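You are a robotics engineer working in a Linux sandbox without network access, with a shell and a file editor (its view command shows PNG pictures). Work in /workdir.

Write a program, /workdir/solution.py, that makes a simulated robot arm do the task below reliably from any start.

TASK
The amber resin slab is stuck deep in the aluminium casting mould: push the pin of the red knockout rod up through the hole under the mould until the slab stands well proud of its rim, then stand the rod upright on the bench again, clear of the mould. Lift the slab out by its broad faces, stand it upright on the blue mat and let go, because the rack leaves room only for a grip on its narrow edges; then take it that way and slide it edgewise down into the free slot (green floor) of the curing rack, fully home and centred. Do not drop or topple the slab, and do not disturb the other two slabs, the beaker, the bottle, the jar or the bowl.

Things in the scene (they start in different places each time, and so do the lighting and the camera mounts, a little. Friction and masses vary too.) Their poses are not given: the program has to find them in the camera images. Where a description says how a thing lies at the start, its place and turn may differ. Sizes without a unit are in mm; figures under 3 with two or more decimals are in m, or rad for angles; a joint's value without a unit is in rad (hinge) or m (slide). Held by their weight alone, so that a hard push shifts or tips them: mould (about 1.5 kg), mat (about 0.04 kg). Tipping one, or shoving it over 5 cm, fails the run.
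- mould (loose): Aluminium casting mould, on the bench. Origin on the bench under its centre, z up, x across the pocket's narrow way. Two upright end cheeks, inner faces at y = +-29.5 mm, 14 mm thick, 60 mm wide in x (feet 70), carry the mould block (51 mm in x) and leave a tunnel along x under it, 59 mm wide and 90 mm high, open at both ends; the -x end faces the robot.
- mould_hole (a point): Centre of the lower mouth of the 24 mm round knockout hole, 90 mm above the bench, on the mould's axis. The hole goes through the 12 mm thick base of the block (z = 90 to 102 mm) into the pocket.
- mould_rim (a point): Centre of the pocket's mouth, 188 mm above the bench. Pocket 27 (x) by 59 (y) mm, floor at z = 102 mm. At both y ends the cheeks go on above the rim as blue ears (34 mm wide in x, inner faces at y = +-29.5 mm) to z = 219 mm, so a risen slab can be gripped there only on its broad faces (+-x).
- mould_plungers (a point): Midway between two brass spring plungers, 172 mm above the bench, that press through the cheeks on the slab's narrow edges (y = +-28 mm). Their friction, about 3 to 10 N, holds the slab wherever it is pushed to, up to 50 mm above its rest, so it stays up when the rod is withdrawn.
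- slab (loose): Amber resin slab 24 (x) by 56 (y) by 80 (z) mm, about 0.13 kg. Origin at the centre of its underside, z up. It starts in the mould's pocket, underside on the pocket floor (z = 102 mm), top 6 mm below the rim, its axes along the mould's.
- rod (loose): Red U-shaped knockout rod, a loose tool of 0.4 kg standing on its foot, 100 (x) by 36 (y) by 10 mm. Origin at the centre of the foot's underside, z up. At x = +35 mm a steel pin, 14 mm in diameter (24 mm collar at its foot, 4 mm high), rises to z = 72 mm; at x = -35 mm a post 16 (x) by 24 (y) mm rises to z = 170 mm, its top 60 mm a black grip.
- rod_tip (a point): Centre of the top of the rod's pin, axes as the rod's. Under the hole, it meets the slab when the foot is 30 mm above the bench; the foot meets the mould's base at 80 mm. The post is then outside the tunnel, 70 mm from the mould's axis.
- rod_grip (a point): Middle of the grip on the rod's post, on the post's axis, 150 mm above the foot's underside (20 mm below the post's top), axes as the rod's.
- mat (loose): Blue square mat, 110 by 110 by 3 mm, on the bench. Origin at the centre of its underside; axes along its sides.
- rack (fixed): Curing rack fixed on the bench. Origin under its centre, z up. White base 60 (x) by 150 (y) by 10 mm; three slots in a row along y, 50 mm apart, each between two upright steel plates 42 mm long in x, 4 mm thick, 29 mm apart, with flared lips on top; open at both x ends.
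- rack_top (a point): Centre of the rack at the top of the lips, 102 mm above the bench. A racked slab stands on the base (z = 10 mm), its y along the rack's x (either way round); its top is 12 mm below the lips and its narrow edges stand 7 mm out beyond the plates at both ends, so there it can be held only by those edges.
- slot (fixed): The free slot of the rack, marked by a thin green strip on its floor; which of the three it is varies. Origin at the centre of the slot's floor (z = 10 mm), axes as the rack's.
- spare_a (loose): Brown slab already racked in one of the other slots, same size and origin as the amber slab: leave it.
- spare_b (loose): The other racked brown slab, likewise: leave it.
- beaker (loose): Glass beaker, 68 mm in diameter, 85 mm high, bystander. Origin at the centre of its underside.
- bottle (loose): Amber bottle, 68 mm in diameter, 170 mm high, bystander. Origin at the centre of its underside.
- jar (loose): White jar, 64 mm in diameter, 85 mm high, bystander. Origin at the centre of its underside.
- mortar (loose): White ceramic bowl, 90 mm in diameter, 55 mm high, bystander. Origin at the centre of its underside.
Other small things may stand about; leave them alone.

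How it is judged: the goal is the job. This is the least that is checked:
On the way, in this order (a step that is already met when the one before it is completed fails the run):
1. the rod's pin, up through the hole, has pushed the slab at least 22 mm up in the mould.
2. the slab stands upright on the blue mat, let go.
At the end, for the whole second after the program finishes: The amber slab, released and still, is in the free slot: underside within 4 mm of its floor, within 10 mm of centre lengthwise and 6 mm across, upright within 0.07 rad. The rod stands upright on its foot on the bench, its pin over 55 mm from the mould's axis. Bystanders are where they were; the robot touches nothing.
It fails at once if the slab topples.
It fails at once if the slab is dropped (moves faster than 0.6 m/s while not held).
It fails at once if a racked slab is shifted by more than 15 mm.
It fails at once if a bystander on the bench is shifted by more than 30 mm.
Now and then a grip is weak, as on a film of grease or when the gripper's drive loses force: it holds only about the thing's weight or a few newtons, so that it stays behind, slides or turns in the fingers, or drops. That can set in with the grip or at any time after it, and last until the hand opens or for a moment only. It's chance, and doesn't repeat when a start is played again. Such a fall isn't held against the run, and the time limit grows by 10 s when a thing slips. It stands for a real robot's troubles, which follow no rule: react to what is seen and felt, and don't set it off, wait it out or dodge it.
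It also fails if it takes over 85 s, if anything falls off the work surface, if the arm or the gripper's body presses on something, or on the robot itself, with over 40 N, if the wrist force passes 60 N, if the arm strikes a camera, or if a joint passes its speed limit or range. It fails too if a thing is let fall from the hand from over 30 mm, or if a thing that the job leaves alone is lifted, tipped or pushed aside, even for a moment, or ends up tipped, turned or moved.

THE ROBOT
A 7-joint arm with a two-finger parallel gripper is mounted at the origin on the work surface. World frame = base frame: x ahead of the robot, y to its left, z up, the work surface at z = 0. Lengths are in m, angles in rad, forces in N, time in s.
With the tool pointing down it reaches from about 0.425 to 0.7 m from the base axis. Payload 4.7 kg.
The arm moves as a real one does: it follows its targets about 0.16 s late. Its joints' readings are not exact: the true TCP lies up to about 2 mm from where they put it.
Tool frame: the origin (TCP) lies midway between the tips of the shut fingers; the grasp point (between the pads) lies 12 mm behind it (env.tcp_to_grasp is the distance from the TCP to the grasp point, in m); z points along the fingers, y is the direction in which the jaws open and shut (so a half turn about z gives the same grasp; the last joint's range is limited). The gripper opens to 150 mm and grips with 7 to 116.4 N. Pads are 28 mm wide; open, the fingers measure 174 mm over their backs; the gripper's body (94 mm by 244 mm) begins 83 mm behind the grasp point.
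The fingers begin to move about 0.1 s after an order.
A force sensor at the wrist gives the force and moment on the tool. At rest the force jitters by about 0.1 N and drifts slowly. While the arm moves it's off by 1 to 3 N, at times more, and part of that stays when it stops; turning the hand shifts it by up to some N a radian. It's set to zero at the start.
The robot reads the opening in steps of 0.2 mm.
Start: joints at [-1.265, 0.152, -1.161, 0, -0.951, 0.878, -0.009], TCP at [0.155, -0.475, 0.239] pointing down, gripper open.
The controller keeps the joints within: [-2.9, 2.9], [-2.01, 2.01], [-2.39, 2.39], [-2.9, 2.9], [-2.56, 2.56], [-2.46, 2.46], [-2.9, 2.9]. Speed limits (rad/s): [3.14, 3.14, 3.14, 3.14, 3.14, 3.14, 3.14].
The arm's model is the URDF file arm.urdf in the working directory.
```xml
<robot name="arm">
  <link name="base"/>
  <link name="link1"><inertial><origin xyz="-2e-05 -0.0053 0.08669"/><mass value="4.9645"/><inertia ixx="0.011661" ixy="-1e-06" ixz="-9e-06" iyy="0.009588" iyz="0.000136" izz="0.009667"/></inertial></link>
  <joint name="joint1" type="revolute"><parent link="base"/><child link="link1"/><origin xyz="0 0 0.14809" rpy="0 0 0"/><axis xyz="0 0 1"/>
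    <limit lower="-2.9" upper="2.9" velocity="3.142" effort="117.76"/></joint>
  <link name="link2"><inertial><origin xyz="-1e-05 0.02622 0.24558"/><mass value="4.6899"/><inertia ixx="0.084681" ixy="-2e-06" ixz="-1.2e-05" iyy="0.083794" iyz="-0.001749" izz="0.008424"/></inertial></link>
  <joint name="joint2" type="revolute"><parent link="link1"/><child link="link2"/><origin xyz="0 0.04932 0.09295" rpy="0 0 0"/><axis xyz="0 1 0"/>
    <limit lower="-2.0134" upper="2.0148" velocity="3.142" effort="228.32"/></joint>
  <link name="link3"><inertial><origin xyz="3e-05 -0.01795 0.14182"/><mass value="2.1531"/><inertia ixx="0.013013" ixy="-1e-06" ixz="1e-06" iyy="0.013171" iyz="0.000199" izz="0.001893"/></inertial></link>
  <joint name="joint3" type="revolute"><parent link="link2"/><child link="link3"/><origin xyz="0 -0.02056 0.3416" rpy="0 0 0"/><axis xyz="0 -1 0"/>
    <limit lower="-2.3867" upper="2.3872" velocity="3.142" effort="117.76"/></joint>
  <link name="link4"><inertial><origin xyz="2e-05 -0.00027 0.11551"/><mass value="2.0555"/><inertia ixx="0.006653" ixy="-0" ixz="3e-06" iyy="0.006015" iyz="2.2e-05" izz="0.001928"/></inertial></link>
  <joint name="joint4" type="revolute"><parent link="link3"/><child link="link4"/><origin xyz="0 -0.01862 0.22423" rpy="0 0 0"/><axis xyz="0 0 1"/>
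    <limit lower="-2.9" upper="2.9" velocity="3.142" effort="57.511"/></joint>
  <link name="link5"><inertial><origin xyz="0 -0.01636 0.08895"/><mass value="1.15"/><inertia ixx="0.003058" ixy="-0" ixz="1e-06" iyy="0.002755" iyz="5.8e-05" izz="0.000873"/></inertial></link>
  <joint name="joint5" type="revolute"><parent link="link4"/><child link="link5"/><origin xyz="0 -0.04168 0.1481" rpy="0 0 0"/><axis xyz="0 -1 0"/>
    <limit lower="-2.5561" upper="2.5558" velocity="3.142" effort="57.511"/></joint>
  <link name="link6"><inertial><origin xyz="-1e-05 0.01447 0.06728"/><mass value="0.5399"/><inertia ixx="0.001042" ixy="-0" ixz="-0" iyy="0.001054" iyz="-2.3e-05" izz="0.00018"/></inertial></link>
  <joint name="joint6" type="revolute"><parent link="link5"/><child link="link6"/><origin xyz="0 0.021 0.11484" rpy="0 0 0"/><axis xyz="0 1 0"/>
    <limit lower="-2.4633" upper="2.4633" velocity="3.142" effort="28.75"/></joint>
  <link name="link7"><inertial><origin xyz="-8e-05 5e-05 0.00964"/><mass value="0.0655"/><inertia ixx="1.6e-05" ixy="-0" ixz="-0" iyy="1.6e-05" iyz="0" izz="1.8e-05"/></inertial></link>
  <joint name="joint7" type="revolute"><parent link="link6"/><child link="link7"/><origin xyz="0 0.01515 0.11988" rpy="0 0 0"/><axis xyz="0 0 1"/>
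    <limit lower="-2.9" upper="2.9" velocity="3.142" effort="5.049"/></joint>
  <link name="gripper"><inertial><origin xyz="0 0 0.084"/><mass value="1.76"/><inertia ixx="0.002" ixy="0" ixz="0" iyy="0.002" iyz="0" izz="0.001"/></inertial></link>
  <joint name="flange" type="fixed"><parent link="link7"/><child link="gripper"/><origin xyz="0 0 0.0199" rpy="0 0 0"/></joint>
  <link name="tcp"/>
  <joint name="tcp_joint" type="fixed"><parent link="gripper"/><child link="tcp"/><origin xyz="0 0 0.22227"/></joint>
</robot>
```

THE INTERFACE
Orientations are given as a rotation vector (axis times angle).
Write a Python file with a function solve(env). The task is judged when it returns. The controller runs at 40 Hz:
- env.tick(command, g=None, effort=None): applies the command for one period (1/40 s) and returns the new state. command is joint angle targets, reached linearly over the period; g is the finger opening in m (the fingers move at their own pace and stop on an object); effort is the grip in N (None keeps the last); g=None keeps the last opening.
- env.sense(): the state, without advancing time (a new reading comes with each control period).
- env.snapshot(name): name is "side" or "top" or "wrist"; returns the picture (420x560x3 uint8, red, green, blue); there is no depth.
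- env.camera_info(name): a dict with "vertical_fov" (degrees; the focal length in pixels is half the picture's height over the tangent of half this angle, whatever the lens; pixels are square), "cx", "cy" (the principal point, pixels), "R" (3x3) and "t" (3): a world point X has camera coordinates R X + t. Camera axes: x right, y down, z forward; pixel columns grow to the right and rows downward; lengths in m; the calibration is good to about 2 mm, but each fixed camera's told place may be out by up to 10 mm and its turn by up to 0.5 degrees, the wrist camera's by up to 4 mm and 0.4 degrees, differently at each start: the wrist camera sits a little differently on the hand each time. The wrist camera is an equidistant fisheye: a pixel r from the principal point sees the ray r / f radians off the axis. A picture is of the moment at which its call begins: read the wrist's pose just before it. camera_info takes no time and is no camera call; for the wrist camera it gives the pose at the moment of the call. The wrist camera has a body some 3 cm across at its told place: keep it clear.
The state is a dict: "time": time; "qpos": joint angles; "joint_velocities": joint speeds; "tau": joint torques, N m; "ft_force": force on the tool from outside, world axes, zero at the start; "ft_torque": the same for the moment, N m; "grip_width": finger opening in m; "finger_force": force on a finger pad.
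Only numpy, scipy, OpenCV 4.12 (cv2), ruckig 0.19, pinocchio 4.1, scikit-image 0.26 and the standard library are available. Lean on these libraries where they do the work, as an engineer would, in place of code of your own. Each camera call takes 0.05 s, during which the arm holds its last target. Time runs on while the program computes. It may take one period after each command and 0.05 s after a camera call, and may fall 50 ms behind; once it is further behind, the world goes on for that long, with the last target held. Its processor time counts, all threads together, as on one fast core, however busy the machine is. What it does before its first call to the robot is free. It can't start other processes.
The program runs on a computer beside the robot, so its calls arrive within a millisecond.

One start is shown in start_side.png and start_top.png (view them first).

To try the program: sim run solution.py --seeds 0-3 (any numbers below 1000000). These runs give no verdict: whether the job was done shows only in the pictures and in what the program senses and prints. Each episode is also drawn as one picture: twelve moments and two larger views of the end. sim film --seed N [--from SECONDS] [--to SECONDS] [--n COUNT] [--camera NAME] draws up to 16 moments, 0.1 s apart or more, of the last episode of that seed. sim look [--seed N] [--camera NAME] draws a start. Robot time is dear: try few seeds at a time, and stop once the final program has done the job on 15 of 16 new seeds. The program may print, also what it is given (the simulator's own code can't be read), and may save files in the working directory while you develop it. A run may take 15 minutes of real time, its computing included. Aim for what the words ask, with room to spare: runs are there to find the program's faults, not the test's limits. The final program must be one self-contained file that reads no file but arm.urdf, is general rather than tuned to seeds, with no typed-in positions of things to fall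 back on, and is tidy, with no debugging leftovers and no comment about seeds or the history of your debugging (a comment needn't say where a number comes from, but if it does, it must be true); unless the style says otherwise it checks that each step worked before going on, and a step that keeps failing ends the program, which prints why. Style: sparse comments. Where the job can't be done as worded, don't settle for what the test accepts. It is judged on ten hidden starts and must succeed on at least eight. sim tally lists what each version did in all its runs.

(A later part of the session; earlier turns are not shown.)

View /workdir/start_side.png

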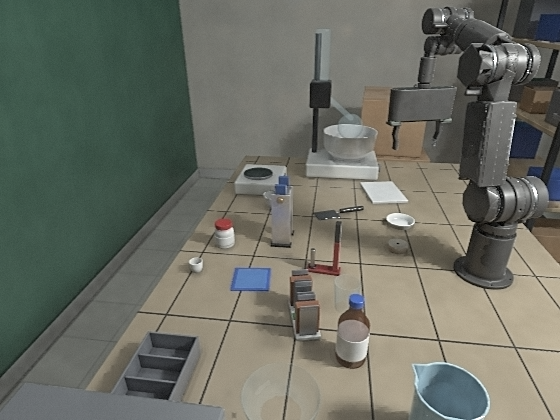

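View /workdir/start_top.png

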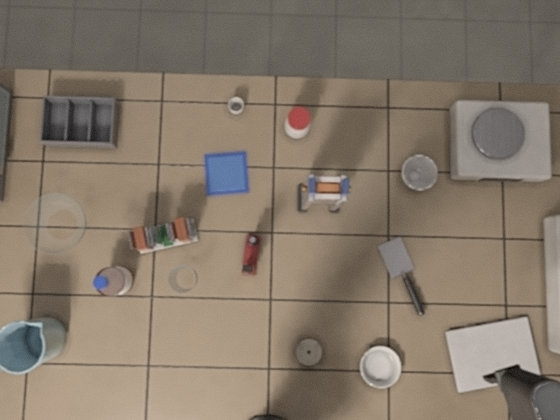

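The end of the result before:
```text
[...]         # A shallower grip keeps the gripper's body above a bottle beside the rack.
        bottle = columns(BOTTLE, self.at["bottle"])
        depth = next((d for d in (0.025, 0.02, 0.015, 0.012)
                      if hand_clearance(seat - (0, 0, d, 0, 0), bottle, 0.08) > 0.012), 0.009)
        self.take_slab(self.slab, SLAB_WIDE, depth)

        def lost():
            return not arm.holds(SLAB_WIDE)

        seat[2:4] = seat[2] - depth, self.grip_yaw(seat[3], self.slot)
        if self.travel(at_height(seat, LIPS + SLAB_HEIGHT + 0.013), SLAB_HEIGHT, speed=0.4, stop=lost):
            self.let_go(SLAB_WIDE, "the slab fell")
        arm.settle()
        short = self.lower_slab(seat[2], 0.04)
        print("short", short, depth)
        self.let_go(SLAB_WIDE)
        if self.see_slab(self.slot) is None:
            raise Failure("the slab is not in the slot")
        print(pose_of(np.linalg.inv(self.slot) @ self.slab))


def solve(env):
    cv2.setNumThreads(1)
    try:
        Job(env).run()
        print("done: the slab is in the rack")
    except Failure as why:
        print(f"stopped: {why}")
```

```bash
cd /workdir; python -c "
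import pickle,cv2,numpy as np
V=pickle.load(open('data/v0.pk','rb'))[0]
L,W=pickle.load(open('data/r6.pk','rb'))
print([round(w[4]['grip_width']*1e3) for w in W])
I=[V[3]['img'],W[3][3],W[-1][3],W[6][3]]
O=[]
for i in I:
    a=cv2.resize((255*(i[220:340,::,::-1]/255.)**.55).astype(np.uint8),None,fx=3,fy=3,interpolation=cv2.INTER_CUBIC);O.append(a)
cv2.imwrite('pics/m.png',np.vstack(O))"
```

View /workdir/pics/m.png

```text
[150, 70, 70, 70, 70, 60, 23, 23, 23, 23, 60, 50, 48]
```

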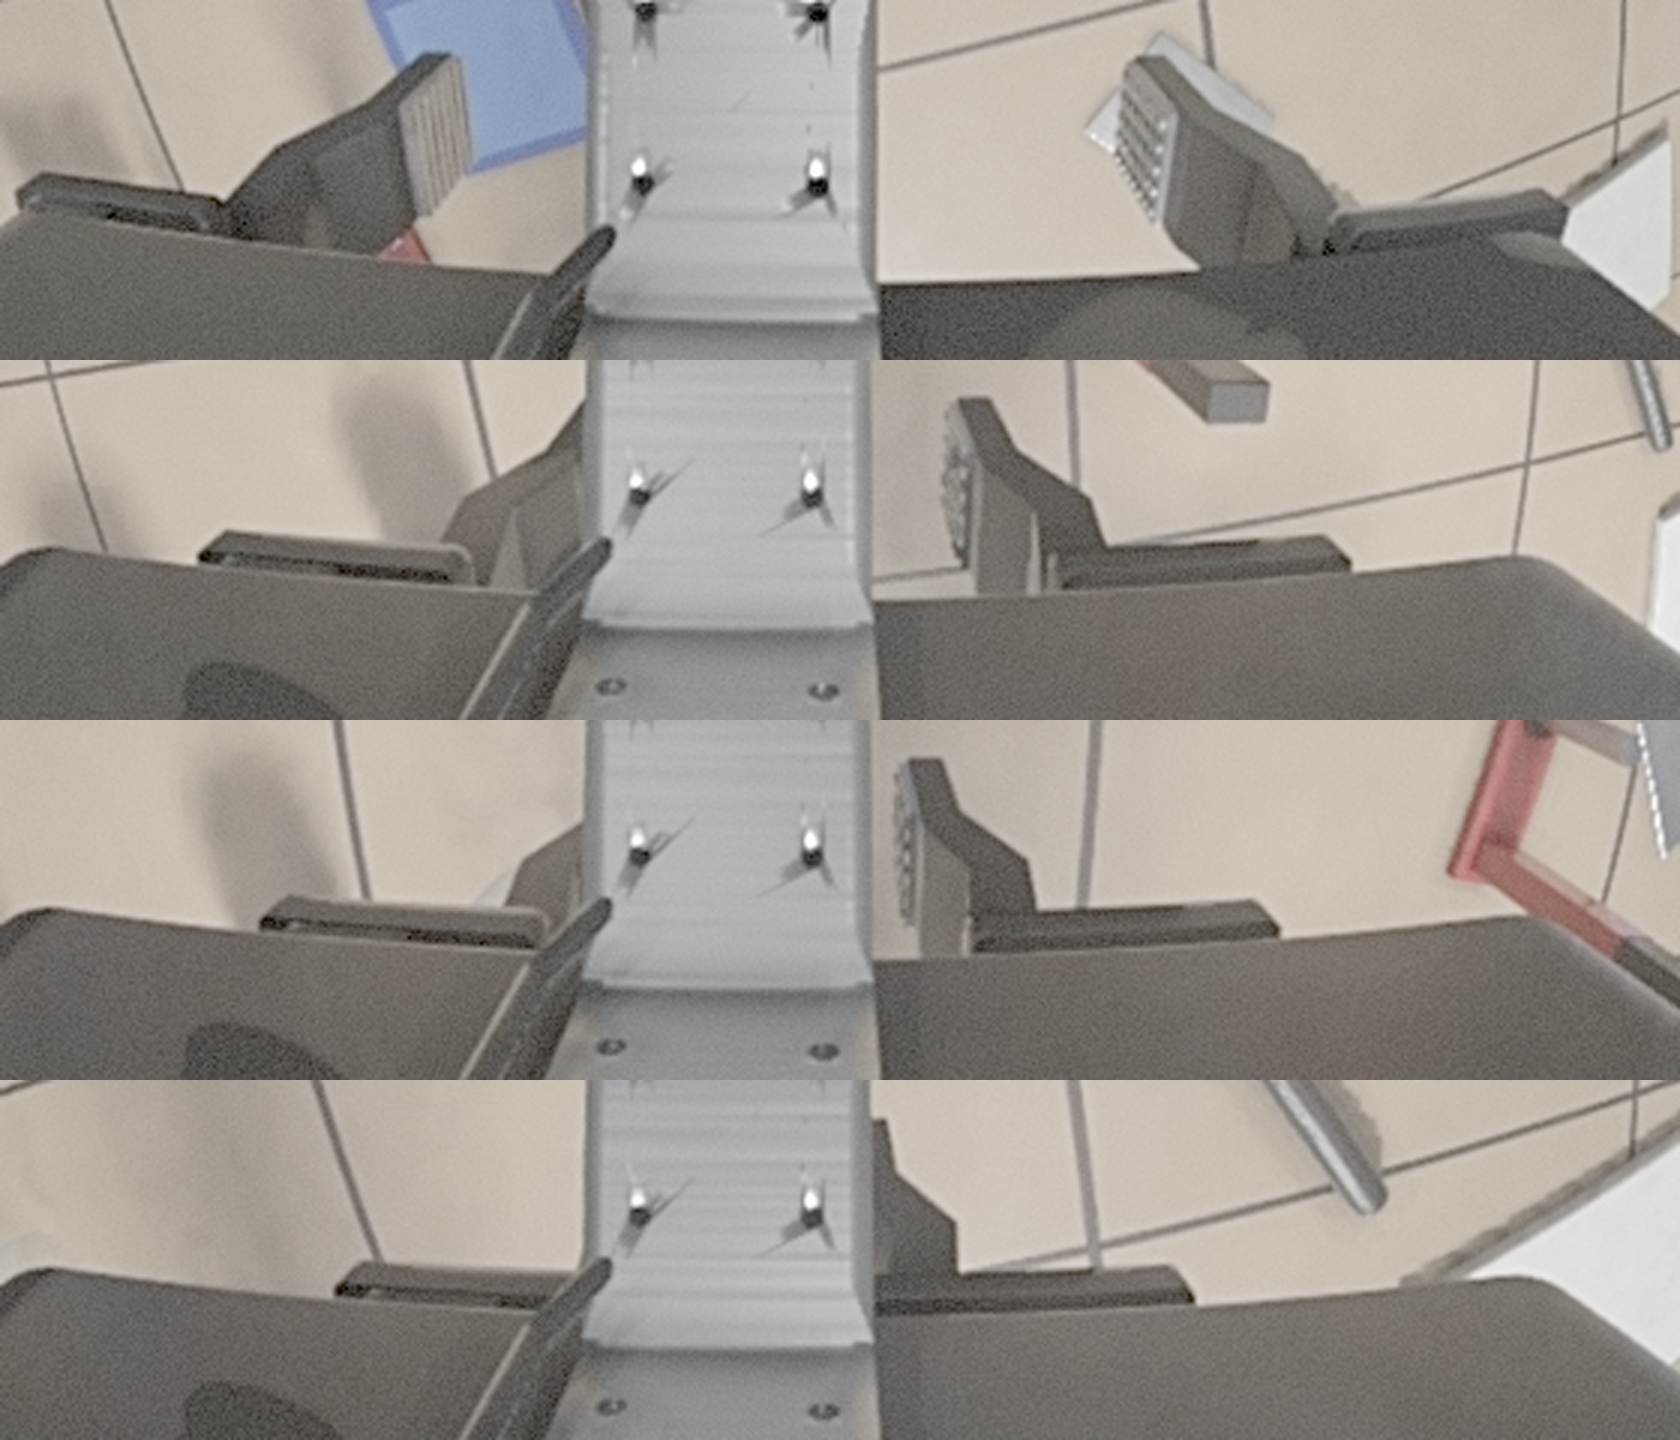

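```bash
cd /workdir; cat > dev/t9.py <<'E'
from rp import *
from t5 import Env
A=Arm(Env(1));L,V=pickle.load(open('data/r6.pk','rb'))
def ray(i,u,v):
    w=View(Rec(V[i]),'wrist');H=A.forward(V[i][4]['qpos']);p=np.array([(u+.5)/3-.5,(v%360+.5)/3-.5+220]);e=local(H,w.eye);d=local(H,w.on_plane(p,0))-e
    return e,d/np.linalg.norm(d),V[i][4]['grip_width']/2
def tri(obs,sg):
    M=np.zeros((3,3));b=np.zeros(3)
    for o in obs:
        e,d,g=ray(*o);e=e-[0,sg*g,0];P=np.eye(3)-np.outer(d,d);M+=P;b+=P@e
    return np.linalg.solve(M,b)*1e3
print('R bar bottom outer',tri([(3,1330,537),(12,1258,900),(6,1175,1265)],-1))
print('R bar top outer',tri([(3,1350,560),(12,1277,926),(6,1193,1292)],-1))
print('L bar bottom outer',tri([(3,228,531),(12,288,896),(6,360,1262)],1))
print('L bar top outer',tri([(3,199,553),(12,260,919),(6,335,1286)],1))
print('finger knee',tri([(3,1089,496),(12,1027,858),(6,955,1220)],-1))
print('tip outer',tri([(3,990,399),(12,941,759),(6,886,1120)],-1))
E
python dev/t9.py; python dev/tk.py 6 26.1 27.6 2
```

```text
R bar bottom outer [ 25.4 -43.8  95.1]
R bar top outer [ 23.9 -44.8  99.8]
L bar bottom outer [22.3 42.7 90.3]
L bar top outer [22.7 42.6 98.7]
finger knee [ 14.3 -20.5  53.8]
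tip outer [ 13.5 -12.2  -1.9]
26.15 [ 592.5 -228.1  196.1] 196.0 [0.1  2.45 0.38] [ 0.12 -0.06  0.01] 23.8 44.6
26.20 [ 592.5 -228.1  196.1] 196.0 [-0.1   2.16  0.01] [ 0.1  -0.05 -0.  ] 23.8 44.6
26.25 [ 592.5 -228.1  196.1] 196.1 [ 0.04  2.4  -0.04] [ 0.11 -0.05 -0.01] 23.8 44.6
26.30 [ 592.5 -228.1  196.1] 196.8 [0.11 2.46 0.03] [ 0.11 -0.06 -0.01] 23.8 44.6
26.35 [ 592.5 -228.1  196.1] 198.4 [-0.03  2.33 -0.09] [ 0.12 -0.06 -0.01] 23.8 44.6
26.40 [ 592.5 -228.1  196.1] 201.3 [-0.13  2.13 -0.06] [ 0.14 -0.06  0.  ] 23.8 44.6
26.45 [ 592.5 -228.1  196.1] 205.3 [ 0.41  1.98 -0.53] [ 0.06 -0.22 -0.02] 23.8 44.7
26.50 [ 591.8 -227.8  196.4] 210.6 [ 0.81  1.63 -3.38] [-0.03 -0.48  0.02] 23.8 44.7
26.55 [ 590.7 -227.4  198.6] 216.8 [ 0.94  1.61 -6.37] [-0.02 -0.37  0.02] 23.8 44.7
26.60 [ 590.6 -227.4  204. ] 223.7 [ 1.23  1.99 -6.09] [-0.02 -0.32 -0.02] 23.8 44.7
26.65 [ 590.8 -227.4  211.3] 231.1 [ 0.15  1.9  -6.16] [ 0.06 -0.04 -0.  ] 23.8 44.6
26.70 [ 590.9 -227.5  219. ] 238.6 [ 0.87  1.78 -3.92] [ 0.1   0.04 -0.  ] 23.8 44.6
26.75 [ 591.  -227.6  226.5] 245.8 [ 0.52  1.62 -2.32] [0.06 0.04 0.02] 23.8 44.6
26.80 [ 591.3 -227.6  234.3] 252.4 [ 1.01  2.21 -0.93] [ 0.14 -0.04  0.  ] 23.8 44.6
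26.85 [ 591.2 -227.6  241.7] 258.2 [-0.32  2.59 -0.81] [ 0.13 -0.01 -0.  ] 23.8 44.6
26.90 [ 590.8 -227.5  248.5] 262.9 [-1.39  2.21  0.24] [0.08 0.02 0.02] 23.8 44.6
26.95 [ 590.5 -227.3  254.7] 266.3 [-0.96  2.17 -0.35] [0.12 0.04 0.  ] 23.8 44.6
27.00 [ 590.5 -227.3  260.2] 268.6 [-0.14  2.98 -0.18] [0.11 0.01 0.01] 23.8 44.6
27.05 [ 590.6 -227.4  264.7] 270.8 [-1.04  2.53  0.37] [ 0.1   0.03 -0.  ] 23.8 44.6
27.10 [ 590.9 -227.5  268. ] 274.3 [-0.79  2.41 -0.33] [ 0.11 -0.01 -0.  ] 23.8 44.6
27.15 [ 591.  -227.5  270.3] 279.6 [-0.76  2.98 -1.15] [ 0.09 -0.03  0.01] 23.8 44.6
27.20 [ 590.9 -227.5  272.7] 286.4 [-0.33  2.9  -2.31] [0.1  0.02 0.  ] 23.8 44.6
27.25 [ 590.9 -227.5  276.3] 293.9 [-0.27  2.41 -1.97] [ 0.1  -0.01  0.02] 23.8 44.6
27.30 [ 591.1 -227.6  281.6] 300.8 [-0.36  2.58 -2.27] [0.09 0.   0.01] 23.8 44.6
27.35 [ 591.3 -227.6  288.1] 306.3 [ 0.59  2.59 -1.28] [0.11 0.   0.01] 23.8 44.6
27.40 [ 591.6 -227.7  294.8] 309.6 [-0.43  2.5  -2.02] [ 0.11 -0.    0.01] 23.8 44.6
27.45 [ 591.8 -227.9  300.9] 310.9 [-0.26  1.71 -0.58] [0.07 0.   0.01] 23.8 44.6
27.50 [ 591.9 -227.9  305.6] 311.0 [0.12 1.84 0.29] [ 0.11 -0.01  0.  ] 23.8 44.6
27.55 [ 592.  -227.9  308.6] 311.8 [-0.61  2.42  0.48] [ 0.1   0.01 -0.  ] 23.8 44.6
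```

```bash
cd /workdir; python - <<'E'
s=open('solution.py').read()
def rep(a,b,new):
    global s
    i=s.index(a);j=s.index(b,i) if b else i+len(a);s=s[:i]+new+s[j:]
rep('BODY_ABOVE_TCP = 0.0945',None,'BODY_ABOVE_TCP = 0.0945')
rep('def hand_clearance','# ------','''def hand_clearance(poses, obstacles, opening, hang=0.0):
    """Least gap between obstacle tops and the hand, with a load hanging `hang` below the TCP."""
    # Centre along x, half sizes and underside of: the body with the camera's bracket, the fingers.
    parts = [(0.015, 0.05, 0.122, BODY_ABOVE_TCP), (0, 0.018, opening / 2 + 0.021, 0.0)]
    if hang:
        parts.append((0, 0.03, 0.03, -hang))
    poses = np.atleast_2d(poses)
    d = obstacles - poses[:, None, :3]
    c, s = np.cos(poses[:, 3:4]), np.sin(poses[:, 3:4])
    x, y = c * d[..., 0] + s * d[..., 1], c * d[..., 1] - s * d[..., 0]
    return min(np.maximum(np.maximum(abs(x - mid) - half_x, abs(y) - half_y), low - d[..., 2]).min()
               for mid, half_x, half_y, low in parts)


def slab_grips(slab, width, depth):
    """The hand poses within the wrist's range that grip a slab across `width`."""
    x, y, z, yaw, _ = pose_of(slab)
    yaws = yaw + QUARTER * (width == SLAB_THICK) + np.pi * np.arange(-2, 3)
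    return [np.array([x, y, z + SLAB_HEIGHT - depth, option, 0])
            for option in yaws if abs(option - np.arctan2(y, x)) < 2.6]


''')
rep('def wrap(','def between','''def level(T, z=0.0):
    """The upright frame with T's place and yaw, at height z."""
    return frame(*T[:2, 3], z, pose_of(T)[3])


''')
rep('''    def __init__(self, env, name, shift=np.zeros(3)):
''',None,'''    def __init__(self, env, name, shift=0.0, blockers=()):
        self.blockers = blockers
''')
rep('''"""A picture and the camera that took it."""''',None,'''"""A picture, the camera that took it, and (model, frame) pairs that may hide things in it."""''')
rep('''        return rows[keep, :3], uv[keep]''',None,'''        for other, F in self.blockers:
            keep &= ray_hits(other, local(F, self.eye), local(F, apply(T, rows[:, :3])), 0.0005).min(1) > 1
        return rows[keep, :3], uv[keep]''')
rep('''    def room(self, points):''','# ------','''    def room(self, points):
        index = (points[..., :2] - self.shift - self.CORNER) / self.CELL
        return map_coordinates(self.distance, np.moveaxis(index, -1, 0), order=1)


''')
rep('    def feel(','    def fingers','''    def feel(self, z, speed, limit, zero, stop=None):
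        """Move straight up or down to z; returns True if a force over `limit` or `stop` ended it."""
        sign = np.sign(z - self.pose[2])

        def resisted(share=1.0):
            return sign * (zero[2] - self.force()[2]) > share * limit

        while abs(z - self.pose[2]) > 1e-4:
            steps = int(abs(z - self.pose[2]) / speed / DT) + 1
            ramp_ticks = int(speed / 0.3 / DT) + 1
            progress = np.cumsum(np.convolve(np.ones(steps), np.ones(ramp_ticks)))
            poses = self.pose + np.outer(progress / progress[-1], at_height(self.pose, z) - self.pose)
            if self.follow(poses, lambda: resisted() or (stop and stop())):
                self.halt()
                if (stop and stop()) or resisted(0.6):
                    return True
        return False

    def halt(self):
        """Draw the target back to the height that the lagging hand has reached."""
        self.follow([at_height(self.pose, self.hand()[2, 3])])
        self.wait(0.2)

''')
rep('    def look(self):','# ------','''    def holds_firmly(self, width):
        return self.holds(width) and self.state["finger_force"] > 0.5 * self.effort

    def look(self, blockers=()):
        self.state = self.env.sense()
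        return View(self.env, "wrist", self.hand()[:3, :3] @ self.camera_offset, blockers)


''')
rep('PIN_MEETS_SLAB, PUSH, ENOUGH_RISE = 0.030, 0.041, 0.020',None,'PIN_MEETS_SLAB, PUSH, ENOUGH_RISE = 0.030, 0.041, 0.019')
s=s[:s.index('class Job:')]+'''class Job:
    def __init__(self, env):
        self.arm = Arm(env)
        top = View(env, "top")
        self.at, self.free = rough_places(top)
        self.models = {"mould": MOULD, "rod": ROD, "mat": MAT, "bottle": BOTTLE,
                       "rack": rack_model(self.free)}
        self.bench = BenchMap(top, [(self.models[n], self.at[n]) for n in ("mould", "rod", "mat")])
        self.rod_in_hand = None
        self.slab = None  # its frame, when it is known and not in the hand
        self.slab_in_mould = True

    def run(self):
        self.survey()
        self.raise_slab()
        self.attempt("stand the slab on the mat", self.slab_to_mat)
        self.attempt("rack the slab", self.slab_to_rack)

    def raise_slab(self):
        self.attempt("knock the slab up", self.knock_out)
        self.attempt("stand the rod on the bench", self.park_rod)

    def attempt(self, what, step):
        for _ in range(TRIES):
            try:
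                return step()
            except Retry as trouble:
                print(f"{self.arm.state['time']:.1f} s, trying to {what}: {trouble}")
        raise Failure(f"could not {what} in {TRIES} tries")

    # ---- getting about and looking

    def obstacles(self, **moved):
        at = {**self.at, **moved}
        return np.vstack([columns(self.models[name], at[name])
                          for name in ("mould", "rod", "rack", "bottle")])

    def safe_height(self, poses, hang=0.0):
        obstacles, opening = self.obstacles(), max(self.arm.opening, SLAB_WIDE)
        if self.slab is not None:
            obstacles = np.vstack([obstacles, columns(SLAB, self.slab)])
        for z in np.arange(BYSTANDERS + 0.025 + hang, 0.315, 0.005):
            if hand_clearance([at_height(p, z) for p in poses], obstacles, opening, hang) > 0.012:
                break
        return z

    def travel(self, goal, hang=0.0, **options):
        """Go up, over and down to the goal."""
        start = self.arm.pose
        z = self.safe_height(between([start, goal], 25), hang)

        def climb(pose):
            straight_up = at_height(pose, np.clip(reach_height(pose), pose[2], z))
            return [straight_up, within_reach(at_height(pose, z))] if pose[2] < z else []

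        return self.arm.move(*climb(start), *climb(goal)[::-1], goal, **options)

    def go_over(self, T, yaw, z):
        """Bring the wrist camera over a frame's origin."""
        pose = np.r_[apply(frame(*T[:2, 3], z, yaw), (-CAMERA_AHEAD, 0, 0)), yaw, 0]
        self.travel(within_reach(at_height(pose, max(z, self.safe_height([pose])))))
        self.arm.settle(0.01)

    def look_for(self, name):
        return self.arm.look([] if name == "mould" else [(MOULD, self.at["mould"])])

    def measure(self, name, z, turn=0.0, offset=np.eye(4)):
        for lift in (0, 0.02):
            self.go_over(self.at[name] @ offset, pose_of(self.at[name])[3] + turn, z + lift)
            T, share = self.look_for(name).locate(self.models[name], self.at[name], 0.03 + lift)
            if share > 0.55:
                self.at[name] = level(T)
                return
        raise Failure(f"the {name} cannot be made out where it should be standing")

    def side_turn(self):
        """The quarter turn that views the mould from its side nearer to the robot."""
        return np.copysign(QUARTER, self.at["mould"][:2, 1] @ self.at["mould"][:2, 3])

    def survey(self):
        rough = dict(self.at)
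        self.arm.opening = 0.06
        # The mould seen at two hand yaws shows how far the camera is from its told place.
        sightings = []
        for turn in (self.side_turn(), 0.0):
            self.measure("mould", 0.25, turn)
            sightings.append((self.at["mould"][:2, 3], self.arm.hand()[:2, :2]))
        (p, A), (q, B) = sightings
        offset = np.linalg.solve(A - B, q - p)
        if np.linalg.norm(offset) > 0.012:
            raise Failure("the two views of the mould disagree")
        self.arm.camera_offset = np.r_[offset, 0]
        self.at["mould"] = frame(*(B @ offset)) @ self.at["mould"]

        def error(name):
            return (self.at[name] - rough[name])[:2, 3]

        for name in ("rack", "mat", "rod", "bottle"):
            self.at[name] = frame(*error("mould")) @ rough[name]
        self.measure("mat", 0.25)
        self.measure_rack()
        self.bench.shift = error("mat")
        self.at["bottle"] = frame(*error("rack")) @ rough["bottle"]
        self.rod_home = self.at["rod"]
        self.rod_place = self.parking_place()

    def measure_rack(self):
        self.measure("rack", 0.2, offset=frame(y=0.035 * self.free))
        self.slot = self.at["rack"] @ frame(0, 0.05 * self.free, SLOT_FLOOR, QUARTER)

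    def see_mould(self):
        """Update the mould's place from above; returns the slab's rise, or None if it is not there."""
        view = self.look_for("mould")
        mould, share = view.locate(MOULD, self.at["mould"], 0.012, (-0.05, 0, 0.05),
                                   sigma=(0.01, 0.01, 0.004, 0.1))
        if share < 0.4:
            raise Failure("the mould is no longer where it was")
        self.at["mould"] = level(mould)
        rise = slab_rise(view, mould)
        self.slab = None if rise is None else level(mould, POCKET_FLOOR + rise)
        return rise

    # ---- the rod

    def rod_now(self):
        return self.arm.hand() @ self.rod_in_hand

    def hand_for_rod(self, rod):
        return pose_of(rod @ np.linalg.inv(self.rod_in_hand))

    def rod_at_mould(self, x, y=0.0, z=0.0, dip=0.0):
        """The rod's frame with the foot of its pin at (x, y, z) in the mould's frame."""
        return self.at["mould"] @ frame(x, y, z, 0, dip) @ frame(-PIN_X)

    def rod_room(self, frames):
        """Per rod frame, the gaps that its foot leaves to other things and to the mould."""
        foot = np.array([columns(ROD[:1], T) for T in frames])
        to_mould = (abs(local(self.at["mould"], foot)[..., :2]) - (0.035, 0.056)).max(-1)
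        return self.bench.room(foot).min(1), to_mould.min(1)

    def tunnel_way(self):
        """Rod frames from the tunnel's mouth to under the hole."""
        mouth, end = (self.rod_at_mould(x, 0, ROD_LIFT) for x in (-0.05, 0))
        if self.rod_room([mouth])[0][0] > 0.01:
            return [mouth, end]
        # Nose down, the heel passes over what lies before the tunnel.
        return [self.rod_at_mould(x, 0, ROD_LIFT + 0.002, 0.25) for x in (-0.068, -0.04)] + [end]

    def rod_route(self, start, goal):
        """Level frames round the mould: low over bare bench, else high over what lies there."""
        ends = [pose_of(level(T)) for T in (start, goal)]
        corners = [pose_of(self.rod_at_mould(x, y)) for x in (-0.07, -0.11) for y in (-0.09, 0.09)]
        beside = [pose_of(self.rod_at_mould(local(self.at["mould"], end[:3])[0] + PIN_X, y))
                  for end in ends for y in (-0.1, 0.1)]
        detours = [[]] + [[c] for c in corners] + [
            pair for c in corners for b in beside for pair in ([b, c], [c, b])]
        mould_gap = min(0.012, self.rod_room([level(start), level(goal)])[1].min() - 0.003)
        options = []
        for via in detours:
            path = np.array([ends[0], *via, ends[1]])
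            steps = between(path)
            to_things, to_mould = self.rod_room([frame(*pose) for pose in steps])
            from_home = np.linalg.norm(steps[:, :2] - self.rod_home[:2, 3], axis=1)
            crowded = (to_things < np.minimum(0.015, 0.4 * (from_home - 0.015))).any()
            length = np.linalg.norm(np.diff(path[:, :2], axis=0), axis=1).sum()
            if to_mould.min() > mould_gap:
                options.append((crowded, length + 0.05 * len(via), path))
                if not via and not crowded:
                    break
        if not options:
            raise Failure("there is no way round the mould for the rod")
        crowded, _, path = min(options, key=lambda option: option[:2])
        return [frame(*at_height(pose, LIPS + 0.013 if crowded else ROD_LIFT)) for pose in path]

    def take_rod(self):
        arm = self.arm
        arm.opening = 0.06
        self.measure("rod", 0.21, offset=frame(-0.005))
        grip = self.at["rod"] @ frame(POST_X, 0, ROD_TCP_Z)
        self.travel(at_height(pose_of(grip), ROD_HOVER_Z))
        arm.settle(0.005)
        if arm.feel(ROD_TCP_Z, 0.08, 6, arm.force(3)):
            arm.move(at_height(arm.pose, ROD_HOVER_Z))
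            raise Retry("the fingers met something")
        arm.settle()
        self.unloaded = arm.force(3)
        arm.fingers(0, ROD_EFFORT)
        self.rod_in_hand = np.linalg.inv(grip) @ self.at["rod"]
        if not arm.holds_firmly(POST_WIDE):
            self.give_up_rod("the fingers have no firm hold of the rod")
        arm.move(at_height(arm.pose, ROD_TCP_Z + ROD_LIFT), accel=0.3)
        arm.wait(0.25)
        self.loaded = arm.force(3)
        if self.unloaded[2] - self.loaded[2] < 2.2 or self.rod_loose():
            self.give_up_rod("the rod did not come up properly")

    def rod_gone(self):
        return not self.arm.holds(POST_WIDE)

    def rod_loose(self):
        return not self.arm.holds_firmly(POST_WIDE)

    def rod_grounded(self):
        return self.rod_loose() or self.arm.force(6)[2] - self.loaded[2] > 2.8

    def move_rod(self, frames, speed):
        # High over other things there is nowhere to set the rod down, so it is carried on.
        high = max(T[2, 3] for T in [self.rod_now(), *frames]) > 0.06
        if self.arm.move(*map(self.hand_for_rod, frames), speed=speed, accel=0.7,
                         stop=self.rod_gone if high else self.rod_grounded):
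            self.give_up_rod("the rod is slipping or has met something")

    def carry_rod(self, goal):
        """Back out of the tunnel if in it, and carry the rod to above the goal."""
        start = self.rod_now()
        x, y, _ = local(self.at["mould"], apply(start, (PIN_X, 0, 0)))
        if -0.045 < x < 0.04 and abs(y) < 0.03:
            way_out = self.tunnel_way()[-2::-1]
            self.move_rod(way_out, 0.15)
            start = way_out[-1]
        self.move_rod(self.rod_route(start, goal), 0.22)

    def check_rod(self):
        """See that the rod still sits in the hand as it was taken, and note exactly how."""
        view, expected = self.look_for("rod"), self.rod_now()
        seen, share = view.locate(ROD, expected, 0.012, (0,), sigma=(0.005, 0.003, 0.0005, 0.01))
        if share < 0.6 or np.linalg.norm((seen - expected)[:2, 3]) > 0.004:
            self.give_up_rod("the rod has moved in the fingers")
        self.rod_in_hand = np.linalg.inv(self.arm.hand()) @ seen

    def set_rod_down(self):
        arm = self.arm
        self.at["rod"] = level(frame(*arm.pose) @ self.rod_in_hand)
        arm.move(np.r_[arm.pose[:4], 0], speed=0.1)
        for z, speed, limit in ((0.025, 0.08, 4), (0.003, 0.04, 3), (-0.004, 0.012, 0.5)):
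            if ROD_TCP_Z + z < arm.pose[2] and arm.feel(
                    ROD_TCP_Z + z, speed, limit + 2, self.unloaded - (0, 0, 2), self.rod_gone):
                break
        self.rod_in_hand = None
        arm.fingers(0.06)
        arm.move(at_height(arm.pose, max(arm.pose[2], ROD_HOVER_Z)), accel=1.0)

    def give_up_rod(self, why):
        self.set_rod_down()
        raise Retry(why)

    def push_slab(self, nudge, zero):
        """Push the slab up and lower the pin again; returns whether the slab stays up."""
        arm, top = self.arm, PIN_MEETS_SLAB + PUSH

        def shift_pin(x, y, z, **options):
            arm.move(self.hand_for_rod(self.rod_at_mould(x, y, z)), stop=self.rod_loose, **options)
            if self.rod_loose():
                self.give_up_rod("the grip on the rod is weak")

        arm.feel(self.hand_for_rod(self.rod_at_mould(0, 0, top))[2], 0.04, 14, zero, self.rod_loose)
        if any(nudge):
            shift_pin(*nudge, top, speed=0.015)
        arm.wait(0.2)
        pushed = self.see_mould() or 0
        if pushed < PUSH - 0.008 or self.rod_loose():
            self.give_up_rod("the slab did not rise all the way")
        shift_pin(*nudge, top - 0.002, speed=0.01)
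        shift_pin(0, 0, PIN_MEETS_SLAB + 0.012, accel=0.5)
        arm.wait(0.25)
        first = self.see_mould() or 0
        if first > pushed - 0.0015:
            return True
        arm.wait(0.8)
        second = self.see_mould() or 0
        return second > max(ENOUGH_RISE + 0.012, first - 0.0015)

    def knock_out(self):
        arm = self.arm
        self.take_rod()
        way = self.tunnel_way()
        self.carry_rod(way[0])
        arm.settle(0.003)
        self.check_rod()
        self.move_rod(way[:1], 0.2)
        self.move_rod(way[1:], 0.1)
        arm.settle(0.003)
        self.see_mould()
        self.move_rod([self.rod_at_mould(0, 0, ROD_LIFT)], 0.1)
        arm.settle()
        zero, low = arm.force(3), arm.pose[2]
        if arm.feel(low - ROD_LIFT + PIN_MEETS_SLAB - 0.002, 0.025, 4, zero, self.rod_loose):
            self.give_up_rod("the pin did not go into the hole")
        # A slab that leans in the pocket can creep back down; a nudge seats it differently.
        if not any(self.push_slab(nudge, zero) for nudge in PIN_NUDGES + PIN_NUDGES[1:]):
            self.give_up_rod("the slab keeps sinking back")
        if arm.feel(low, 0.07, 3.5, zero, self.rod_loose):
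            self.set_rod_down()
        else:
            arm.settle(0.002)

    def parking_place(self):
        """Bare bench off the mat, where the rod leaves the hand room to work on the mat."""
        def bare(rod):
            off_mat = (abs(local(self.at["mat"], columns(ROD[:1], rod))[:, :2]).max(1) - 0.055).min()
            return min(off_mat, np.min(self.rod_room([rod]))) > 0.012 and np.hypot(*rod[:2, 3]) > 0.34

        near = (self.rod_at_mould(x, y) for y in (0, -0.06, 0.06) for x in (-0.08, -0.12))
        rated = []
        for rod in [*filter(bare, near), self.rod_home]:
            rated.append((self.mat_plan(self.obstacles(rod=rod))[0], rod))
            if rated[-1][0] > 0.012:
                break
        best = max(gap for gap, _ in rated)
        return next(rod for gap, rod in rated if gap > best - 0.002)

    def park_rod(self):
        if self.rod_in_hand is None:
            self.take_rod()
        self.carry_rod(self.rod_place)
        self.set_rod_down()
        self.arm.wait(0.2)
        seen, share = self.look_for("rod").locate(ROD, self.at["rod"], 0.015, (0,))
        if share > 0.7:
            self.at["rod"] = level(seen)
        else:
            self.measure("rod", 0.21)
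        if np.linalg.norm((self.at["rod"] - self.rod_place)[:2, 3]) > 0.012:
            raise Retry("the rod is not where it was meant to stand")

    # ---- the slab

    def mat_plan(self, obstacles):
        """(clearance, slab frame on the mat) that leaves the hand most room for both grips."""
        near = np.linalg.norm(obstacles[:, :2] - self.at["mat"][:2, 3], axis=1).argsort()
        obstacles, plans = obstacles[near[:300]], []
        for x, y in itertools.product((0, -0.018, 0.018), repeat=2):
            for yaw in np.arange(-6, 6) * np.pi / 12:
                spot = frame(*apply(self.at["mat"], (x, y, MAT_TOP)), yaw)
                gap = min(max(hand_clearance(grip, obstacles, 0.08) for grip in slab_grips(spot, width, DEEP))
                          for width in (SLAB_THICK, SLAB_WIDE))
                plans.append((min(gap, 0.025) - 0.2 * np.hypot(x, y) - 0.002 * abs(yaw), gap, spot))
        return max(plans, key=lambda plan: plan[0])[1:]

    def best_grip(self, slab, width, depth):
        """Of the equal grips, one with room for the camera's bracket and the least turning."""
        obstacles = self.obstacles()
        return max(slab_grips(slab, width, depth), key=lambda grip: (
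            min(hand_clearance(grip, obstacles, width + 0.024), 0.012) * (not self.slab_in_mould)
            - 0.001 * abs(grip[3] - self.arm.pose[3])))

    def on_mat(self, T):
        return abs(local(self.at["mat"], T[:3, 3])[:2]).max() < 0.04

    def in_slot(self, T):
        return (abs(local(self.slot, T[:3, 3])[:2]) < (0.012, 0.03)).all()

    def see_slab(self):
        """Find the slab standing about where it was last left."""
        self.go_over(self.slab, self.best_grip(self.slab, SLAB_WIDE, DEEP)[3], 0.14)
        view = self.arm.look([(self.models[n], self.at[n]) for n in ("mould", "rack", "rod")])
        for span, turns in ((0.015, (-0.08, 0, 0.08)), (0.045, np.arange(-1.5, 1.6, 0.15))):
            slab, share = view.locate(SLAB, self.slab, span, turns, sigma=(0.01, 0.01, 0.001, 0.1))
            if share > 0.75:
                self.slab = level(slab, self.slab[2, 3])
                return
        raise Failure("the slab is not standing upright where it left the hand")

    def take_slab(self, width, depth):
        """Grip the slab across `width`, the fingertips `depth` below its top."""
        arm = self.arm
        grip = self.best_grip(self.slab, width, depth)
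        if not self.slab_in_mould and not self.in_slot(self.slab) and (
                hand_clearance(grip, self.obstacles(), width + 0.024) < -0.005):
            raise Failure("there is no room for the hand at the slab")
        arm.opening = width + (0.012 if self.in_slot(self.slab) else 0.024)
        self.travel(at_height(grip, min(grip[2] + depth + 0.015, reach_height(grip))))
        arm.settle(0.003)
        blocked = arm.feel(grip[2], 0.07, 6, arm.force(3))
        if not blocked:
            arm.settle()
            arm.fingers(0, SLAB_EFFORT)
        if not arm.holds_firmly(width):
            self.let_go(width)
            raise Retry("the fingers met something" if blocked else "the fingers have no firm hold")
        self.slab = None

    def let_go(self, width):
        arm = self.arm
        arm.fingers(width + 0.014)
        arm.move(at_height(arm.pose, max(arm.pose[2], min(arm.pose[2] + 0.035, reach_height(arm.pose)))),
                 accel=0.4)

    def leave_slab(self, width):
        """Open the hand, noting that the slab stands on whatever is under it."""
        under = level(self.arm.hand()) @ frame(yaw=QUARTER * (width == SLAB_THICK))
        self.slab_in_mould = np.linalg.norm((under - self.at["mould"])[:2, 3]) < 0.015
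        self.slab = level(under, POCKET_FLOOR + 0.05 if self.slab_in_mould else SLOT_FLOOR
                          if self.in_slot(under) else MAT_TOP * self.on_mat(under))
        self.let_go(width)

    def lift_slab(self, width, z, can_return_below=np.inf):
        """Lift straight up; if the grip fails early on, put the slab back for a fresh one."""
        arm, start, zero = self.arm, self.arm.pose[2], self.arm.force(3)

        def slipping():
            return not arm.holds(width) or (not arm.holds_firmly(width) and arm.pose[2] < can_return_below)

        if arm.move(at_height(arm.pose, min(z, reach_height(arm.pose))), accel=0.5, stop=slipping):
            arm.halt()
            if arm.holds(width):
                arm.feel(start, 0.08, 12 if self.slab_in_mould else 4, zero, lambda: not arm.holds(width))
                arm.wait(0.15)
            self.leave_slab(width)
            raise Retry("the slab slipped as it was lifted")
        self.slab_in_mould = False

    def lower_slab(self, width, seat, from_z):
        """Carry the slab over the hand pose `seat` and lower it by feel; returns how far it fell short."""
        arm = self.arm

        def gone():
            return not arm.holds(width)

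        if not self.travel(at_height(seat, from_z), SLAB_HEIGHT, speed=0.4, accel=1.2, stop=gone):
            arm.settle(0.001 if self.in_slot(frame(*seat)) else 0.004)
            zero = arm.force(3)
            for z, speed, limit in ((0.006, 0.045, 4), (-0.006, 0.012, 2.2)):
                if arm.feel(seat[2] + z, speed, limit, zero, gone):
                    break
        if gone():
            self.leave_slab(width)
            raise Retry("the slab slid out of the fingers")
        return arm.pose[2] - seat[2]

    def stand_on_mat(self, width, depth):
        seat = self.best_grip(self.mat_plan(self.obstacles())[1], width, depth)
        # Start from a height that allows for the slab having slid down in the fingers.
        self.lower_slab(width, seat, seat[2] + depth + 0.006)
        self.leave_slab(width)

    def slab_to_mat(self):
        if self.slab_in_mould:
            self.arm.opening = SLAB_THICK + 0.024
            self.go_over(self.at["mould"], pose_of(self.at["mould"])[3] + self.side_turn(), 0.245)
            rise = self.see_mould()
            if rise is None:
                raise Failure("the slab is no longer in the mould")
            if rise < ENOUGH_RISE:
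                self.raise_slab()
                raise Retry("the slab had sunk back and has been pushed up again")
            depth = min(POCKET_FLOOR + rise + SLAB_HEIGHT - RIM - 0.005, DEEP)
            self.take_slab(SLAB_THICK, depth)
            self.lift_slab(SLAB_THICK, RIM + SLAB_HEIGHT + 0.04, RIM + SLAB_HEIGHT - depth)
        else:
            self.see_slab()
            if self.on_mat(self.slab):
                return
            depth = DEEP
            self.take_slab(SLAB_THICK, depth)
            self.lift_slab(SLAB_THICK, BYSTANDERS + SLAB_HEIGHT)
        self.stand_on_mat(SLAB_THICK, depth)
        self.see_slab()
        if not self.on_mat(self.slab):
            raise Retry("the slab is not on the mat")

    def slab_is_home(self):
        return (abs(local(self.slot, self.slab[:3, 3])) < (0.004, 0.006, 0.001)).all()

    def slab_to_rack(self):
        if self.slab_is_home():
            return
        # A shallower grip keeps the gripper's body above a bottle beside the rack.
        bottle = columns(BOTTLE, self.at["bottle"])
        for depth in (DEEP, 0.02, 0.015, 0.012, 0.009):
            if hand_clearance(self.best_grip(self.slot, SLAB_WIDE, depth), bottle, 0.07) > 0.01:
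                break
        try:
            self.take_slab(SLAB_WIDE, depth)
            above = LIPS + SLAB_HEIGHT + 0.012
            self.lift_slab(SLAB_WIDE, above)
            if self.lower_slab(SLAB_WIDE, self.best_grip(self.slot, SLAB_WIDE, depth), above) > depth + 0.004:
                self.stand_on_mat(SLAB_WIDE, depth)
                self.measure_rack()
                raise Retry("the slab would not go down the slot")
            self.leave_slab(SLAB_WIDE)
        except Retry:
            self.see_slab()
            raise
        self.see_slab()
        if not self.slab_is_home():
            raise Retry("the slab is not centred in the slot")


def solve(env):
    cv2.setNumThreads(1)
    try:
        Job(env).run()
        print("done: the slab is in the rack")
    except Failure as why:
        print(f"stopped: {why}")
'''
rep('ROD_EFFORT, SLAB_EFFORT',None,'''ROD_HOVER_Z = 0.187
BYSTANDERS = 0.09  # height of the beaker, the jar and the bowl
DEEP = 0.027  # of the fingertips below the slab's top
ROD_EFFORT, SLAB_EFFORT''')
open('solution.py','w').write(s)
E
sed -i "s/parking_place mat_plan_ take_slab see_slab lower_slab tunnel_dip/parking_place take_slab see_slab lower_slab lift_slab set_rod_down/" dev/wrap.py
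python - <<'E'
s=open('/workdir/dev/wrap.py').read()
s=s.replace("    try:_solve(E)\n","""    jobs=[];i0=Job.__init__
    def i1(s,e):jobs.append(s);i0(s,e)
    Job.__init__=i1
    try:
        _solve(E);J=jobs[0]
        if J.slab is not None:print('slab in slot',fmt(np.linalg.inv(J.slot)@J.slab),'pushes',sum('push_slab' in o for o in out),'depths',[o.split()[4] for o in out if 'take_slab' in o],'short',[o.split()[-1] for o in out if 'lower_slab' in o],'min ff',min([l[3]['finger_force'] for a,l in zip(E.L,E.L[3:]) if l[1]==0 and a[3]['finger_force']>1] or [0]))
""")
open('/workdir/dev/wrap.py','w').write(s)
E
sh dev/run.sh 2; grep -v " fit\| settle" data/r7.txt | cut -c1-190 | tail -75
```

```text
seed 2: ran (53.46 s, 0.71 s of it while the program computed)
  peaks (forces smoothed over 0.04 s; joint_speed as a share of its limit): {'wrist_N': 7.83, 'joint_speed': 0.77}
  printed:
    12.7 s, trying to knock the slab up: the rod did not come up properly
    done: the slab is in the rack
    slab in slot [ 0.2  0.3  0.   0.3 -0. ] pushes 1 depths ['0.027', '0.009'] short ['0.001', '0.000'] min ff 9.414881765842438
    log 7
seed 2 drawn, picture: /workdir/pics/film_11_2.png
1 run
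 8.83 +0.88 feel 0.138 0.080   -> False F [-0.9  1.3 -0.8]..[0.7 3.3 1.2] end [ 0.3  1.6 -0.4] w 60.0 ff 0 z 142.5 err [-0.1  0.1  4.5]
 9.91 +0.40 fingers   ->  F [-0.7  1.2 -0.6]..[-0.3  2.5  1.3] end [-0.4  2.2 -0.1] w 23.4 ff 110 z 138.1 err [0.  0.2 0.1]
10.31 +0.48 move  -> False F [-0.8  2.  -2.3]..[1.1 3.5 0.2] end [-0.5  2.6 -0.4] w 24.0 ff 9 z 142.7 err [-1.1  0.1 -6.3]
11.03 +0.00 move  -> False 
11.03 +0.35 feel 0.141 0.040    -> False F [-0.9  2.  -0.8]..[-0.3  2.9  1.5] end [-0.8  2.   1.5] w 24.0 ff 9 z 147.7 err [-0.3  0.   6.7]
11.38 +0.25 feel 0.134 0.012 2.500   -> True F [-0.7  2.1 -1.9]..[0.  3.  2.4] end [-0.5  2.5 -0.5] w 24.0 ff 9 z 146.1 err [ 0.2  0.1 -1.3]
11.63 +0.53 fingers 0.060 ->  F [-0.5  2.  -0.5]..[0.1 2.7 0.5] end [-0.2  2.4 -0.1] w 60.0 ff 0 z 146.5 err [-0.8 -0.2 -0.9]
12.16 +0.50 move  -> False F [-1.   1.  -1.3]..[0.2 2.9 1.9] end [0.2 1.9 1.9] w 60.0 ff 0 z 181.3 err [ 1.3  0.5 -5.7]
11.03 +1.62 set_rod_down  ->  
 6.86 +5.80 take_rod  ->  
 6.86 +5.80 knock_out  ->  
12.66 +0.42 move  -> False F [-0.8  0.5 -2.4]..[2.3 4.2 2.2] end [-0.5  2.8  0.7] w 60.0 ff 0 z 209.5 err [16.2  0.1 -0.5]
13.48 +0.43 move  -> False F [-3.6  0.7 -1.4]..[-0.2  5.8  3.6] end [-0.3  2.6 -0.2] w 60.0 ff 0 z 189.9 err [-17.   -0.4   2.9]
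14.21 +0.88 feel 0.138 0.080   -> False F [-1.5  1.6 -0.6]..[0.  3.9 1.4] end [-1.   2.6 -0.2] w 60.0 ff 0 z 142.5 err [-0.1 -0.1  4.5]
15.28 +0.40 fingers   ->  F [-0.5  1.6 -0.2]..[0.1 3.1 0.9] end [-0.1  2.5  0.3] w 23.4 ff 110 z 138.1 err [ 0.2 -0.2  0.1]
15.68 +0.48 move  -> False F [-1.5  1.5 -4.7]..[1.4 3.  0.5] end [-1.   2.3 -3.9] w 23.4 ff 110 z 142.0 err [-4.5 -1.3 -7. ]
12.66 +3.75 take_rod  ->  
16.41 +2.70 move   -> False F [-1.8 -1.  -5.7]..[ 1.4  6.8 -2.2] end [ 0.3  1.9 -3.8] w 23.4 ff 110 z 148.9 err [-0.6  1.2 -0.1]
16.41 +2.70 carry_rod [ 610.8 -122.3   11.   -11.4    0. ] ->  
19.31 +0.05 check_rod  ->  
19.36 +0.15 move  -> False F [-0.2  2.1 -4.2]..[ 0.1  2.2 -4.1] end [-0.1  2.1 -4.1] w 23.4 ff 110 z 149.1 err [-0.7  0.3 -0.1]
19.51 +0.95 move  -> False F [-1.6  0.8 -4.8]..[ 1.3  3.  -3.2] end [ 0.4  2.2 -3.6] w 23.4 ff 110 z 148.8 err [-2.1  0.2 -0.4]
20.66 +0.05 see_mould  -> 0.001 
20.71 +0.15 move  -> False F [-0.3  1.6 -4.2]..[-0.1  2.2 -3.9] end [-0.3  1.6 -4.2] w 23.4 ff 110 z 149.3 err [-0.3 -0.6  0.1]
21.16 +0.77 feel 0.166 0.025    -> False F [-0.6  0.8 -4.5]..[ 0.9  2.6 -3.3] end [ 0.   1.4 -3.9] w 23.4 ff 110 z 163.3 err [ 0.6 -0.2 -2.9]
21.93 +1.23 feel 0.209 0.040    -> False F [-0.9  1.  -8.3]..[ 0.8  2.4 -3.6] end [-0.   1.8 -6.6] w 23.4 ff 110 z 205.8 err [ 0.  -0.1 -3.4]
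23.36 +0.05 see_mould  -> 0.041 
23.41 +0.40 move  -> False F [-0.3  1.9 -6.8]..[ 0.   2.1 -6.5] end [-0.3  1.9 -6.5] w 23.4 ff 110 z 209.2 err [0.1 0.  2. ]
23.81 +0.57 move  -> False F [-1.4  1.4 -6.8]..[ 1.6  2.2 -1.6] end [-0.3  1.8 -5.4] w 23.4 ff 110 z 180.6 err [-1.4  0.4  0.4]
24.63 +0.05 see_mould  -> 0.042 
21.93 +2.75 push_slab    -> True 
24.68 +0.68 feel 0.149 0.070 3.500   -> False F [-0.9  1.3 -5.3]..[ 0.6  2.9 -3.1] end [-0.9  1.6 -4.6] w 23.4 ff 110 z 153.3 err [-0.3  0.1  4.1]
12.66 +12.90 knock_out  ->  
25.56 +0.65 move  -> False F [-3.4  1.  -4.7]..[ 2.3  3.1 -2.8] end [-1.2  2.5 -4. ] w 23.4 ff 110 z 150.4 err [ 6.8 -0.6  1.2]
26.21 +0.50 move   -> False F [-1.8  1.2 -5. ]..[ 1.2  2.8 -3.5] end [-1.8  2.3 -4.4] w 23.4 ff 110 z 149.8 err [ 5.1 -0.8  0.6]
25.56 +1.15 carry_rod [ 581.4 -116.4    0.   -11.4    0. ] ->  
26.71 +0.00 move  -> False 
26.71 +0.35 feel 0.141 0.040    -> False F [-2.8  1.5 -4.6]..[ 0.   2.6 -3.1] end [-0.2  2.3 -4.3] w 23.4 ff 110 z 144.2 err [-0.4  0.3  3.2]
27.06 +0.80 feel 0.134 0.012 2.500   -> True F [-2.5  1.4 -4.7]..[0.3 2.9 5.7] end [-2.3  2.9  5.4] w 23.4 ff 110 z 138.3 err [-0.1  0.3 -0. ]
27.86 +0.52 fingers 0.060 ->  F [-2.6  1.5 -1.7]..[0.7 2.9 5.7] end [0.  2.  0.2] w 60.0 ff 0 z 137.0 err [-0.4  0.3 -1.3]
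28.38 +0.55 move  -> False F [-0.7  1.2 -1.7]..[1.6 2.8 1.2] end [0.  2.2 1.1] w 60.0 ff 0 z 178.8 err [ 1.3 -0.1 -8.2]
26.71 +2.22 set_rod_down  ->  
25.56 +3.62 park_rod  ->  
29.18 +1.57 move    -> False F [-3.6  0.  -2.1]..[1.5 4.9 2.3] end [-2.6  0.7 -0.1] w 48.0 ff 0 z 246.6 err [-3.3  1.1  1.6]
31.01 +0.05 see_mould  -> 0.041 
31.06 +0.53 move  -> False F [ -5.6 -10.3  -1.3]..[-2.3  3.1  2. ] end [-3.  -1.8 -1.3] w 48.0 ff 0 z 238.1 err [ 0.4 -9.1  0.1]
31.81 +0.85 feel 0.196 0.070   -> False F [-3.5  1.9 -0.6]..[-2.3  3.5  0.8] end [-2.5  2.  -0.6] w 48.0 ff 0 z 199.9 err [-0.2 -0.1  3.9]
32.86 +0.35 fingers   ->  F [-4.   2.3 -0.5]..[-2.7  2.9  0.9] end [-2.7  2.4 -0.5] w 23.8 ff 45 z 196.1 err [0.1 0.1 0.1]
31.06 +2.15 take_slab 0.024 0.027 ->  
33.21 +1.05 move  -> False F [-4.7  1.4 -7.7]..[-0.   3.5  0.7] end [-1.9  2.4 -0.6] w 23.8 ff 45 z 289.8 err [-1.6  0.4 -1.1]
33.21 +1.05 lift_slab 0.024 0.308 0.241 ->  
34.26 +2.00 move      -> False F [-7.3 -3.  -4.3]..[ 0.2 11.   1.7] end [-4.1  2.7 -2.7] w 23.8 ff 45 z 104.1 err [-0.3  3.7 15.1]
36.53 +0.75 feel 0.062 0.045    -> False F [-3.7  1.7 -2. ]..[-2.2  3.2 -0.6] end [-2.6  1.8 -1.2] w 23.8 ff 45 z 65.8 err [-0.1 -0.   3.8]
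37.28 +0.88 feel 0.050 0.012 2.200   -> True F [-3.8  1.9 -1.6]..[-2.8  3.5  5.6] end [-3.6  2.5  4.8] w 23.8 ff 45 z 56.6 err [ 0.1  0.  -0. ]
34.26 +3.90 lower_slab 0.024  0.089 -> 0.001 
38.16 +0.38 fingers 0.038 ->  F [-4.   1.5 -1.1]..[-2.7  2.6  4.7] end [-3.6  2.4 -0.1] w 37.9 ff 0 z 56.1 err [ 0.2  0.  -0.5]
38.53 +0.73 move  -> False F [-3.9  0.9 -1.7]..[-2.1  2.7  0.8] end [-3.7  2.6  0.4] w 38.1 ff 0 z 87.9 err [ 0.4  0.  -3.8]
39.26 +1.40 move    -> False F [-4.7  1.1 -1.9]..[-0.3  4.9  1.7] end [-0.6  3.  -0.3] w 38.1 ff 0 z 145.6 err [ 3.5 -1.9  5.6]
39.26 +1.70 see_slab  ->  
29.18 +11.78 slab_to_mat  ->  
40.96 +0.70 move    -> False F [-4.4  0.8 -3.9]..[4.1 3.4 2.7] end [-0.2  1.9 -0.3] w 79.9 ff 0 z 106.5 err [-2.9  0.7  8.5]
42.08 +0.57 feel 0.074 0.070   -> False F [-0.7  1.3 -1.1]..[0.3 2.8 1.4] end [-0.4  1.3 -0.9] w 79.9 ff 0 z 77.9 err [-0.2 -0.9  3.9]
42.86 +0.35 fingers   ->  F [-0.9  1.9 -0.1]..[-0.3  2.2  0.4] end [-0.6  2.2  0.3] w 55.7 ff 45 z 74.1 err [0.1 0.1 0.1]
40.96 +2.25 take_slab 0.056 0.009 ->  
43.21 +1.20 move  -> False F [-1.5  0.5 -3.6]..[1.6 3.4 0.4] end [-0.9  2.4 -0.4] w 55.7 ff 45 z 190.8 err [ 0.3  0.1 -3.2]
43.21 +1.20 lift_slab 0.056 0.194 ->  
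44.41 +1.55 move      -> False F [-7.1 -1.3 -3.8]..[0.5 7.2 0.2] end [-2.8  2.7 -1.2] w 55.7 ff 45 z 197.8 err [-1.7  0.7  3.8]
46.33 +2.52 feel 0.087 0.045    -> False F [-3.9  1.3 -2.2]..[-2.1  3.6 -0.3] end [-3.1  2.6 -1.8] w 55.7 ff 45 z 90.9 err [-0.1  0.1  3.9]
48.86 +0.92 feel 0.075 0.012 2.200   -> True F [-3.5  2.2 -2.1]..[-2.5  3.1  4.6] end [-3.3  2.3  4.2] w 55.7 ff 45 z 81.2 err [-0.   0.2 -0. ]
44.41 +5.38 lower_slab 0.056  0.194 -> 0.000 
49.78 +0.40 fingers 0.070 ->  F [-3.3  1.9 -0.7]..[-2.3  2.8  4.4] end [-2.8  2.2  0.1] w 70.0 ff 0 z 80.6 err [-0.3  0.  -0.5]
50.18 +0.72 move  -> False F [-3.4  1.4 -1.5]..[-2.3  3.3  0.9] end [-3.   2.8  0.9] w 70.0 ff 0 z 112.4 err [ 0.1  0.3 -3.8]
50.91 +0.98 move      -> False F [-6.5 -7.2 -3.4]..[ 2.2 12.2  2.6] end [-1.7  1.1 -0.2] w 70.0 ff 0 z 151.8 err [ 1.4 -3.  11.8]
50.91 +1.25 see_slab  ->  
40.96 +11.20 slab_to_rack  ->
```

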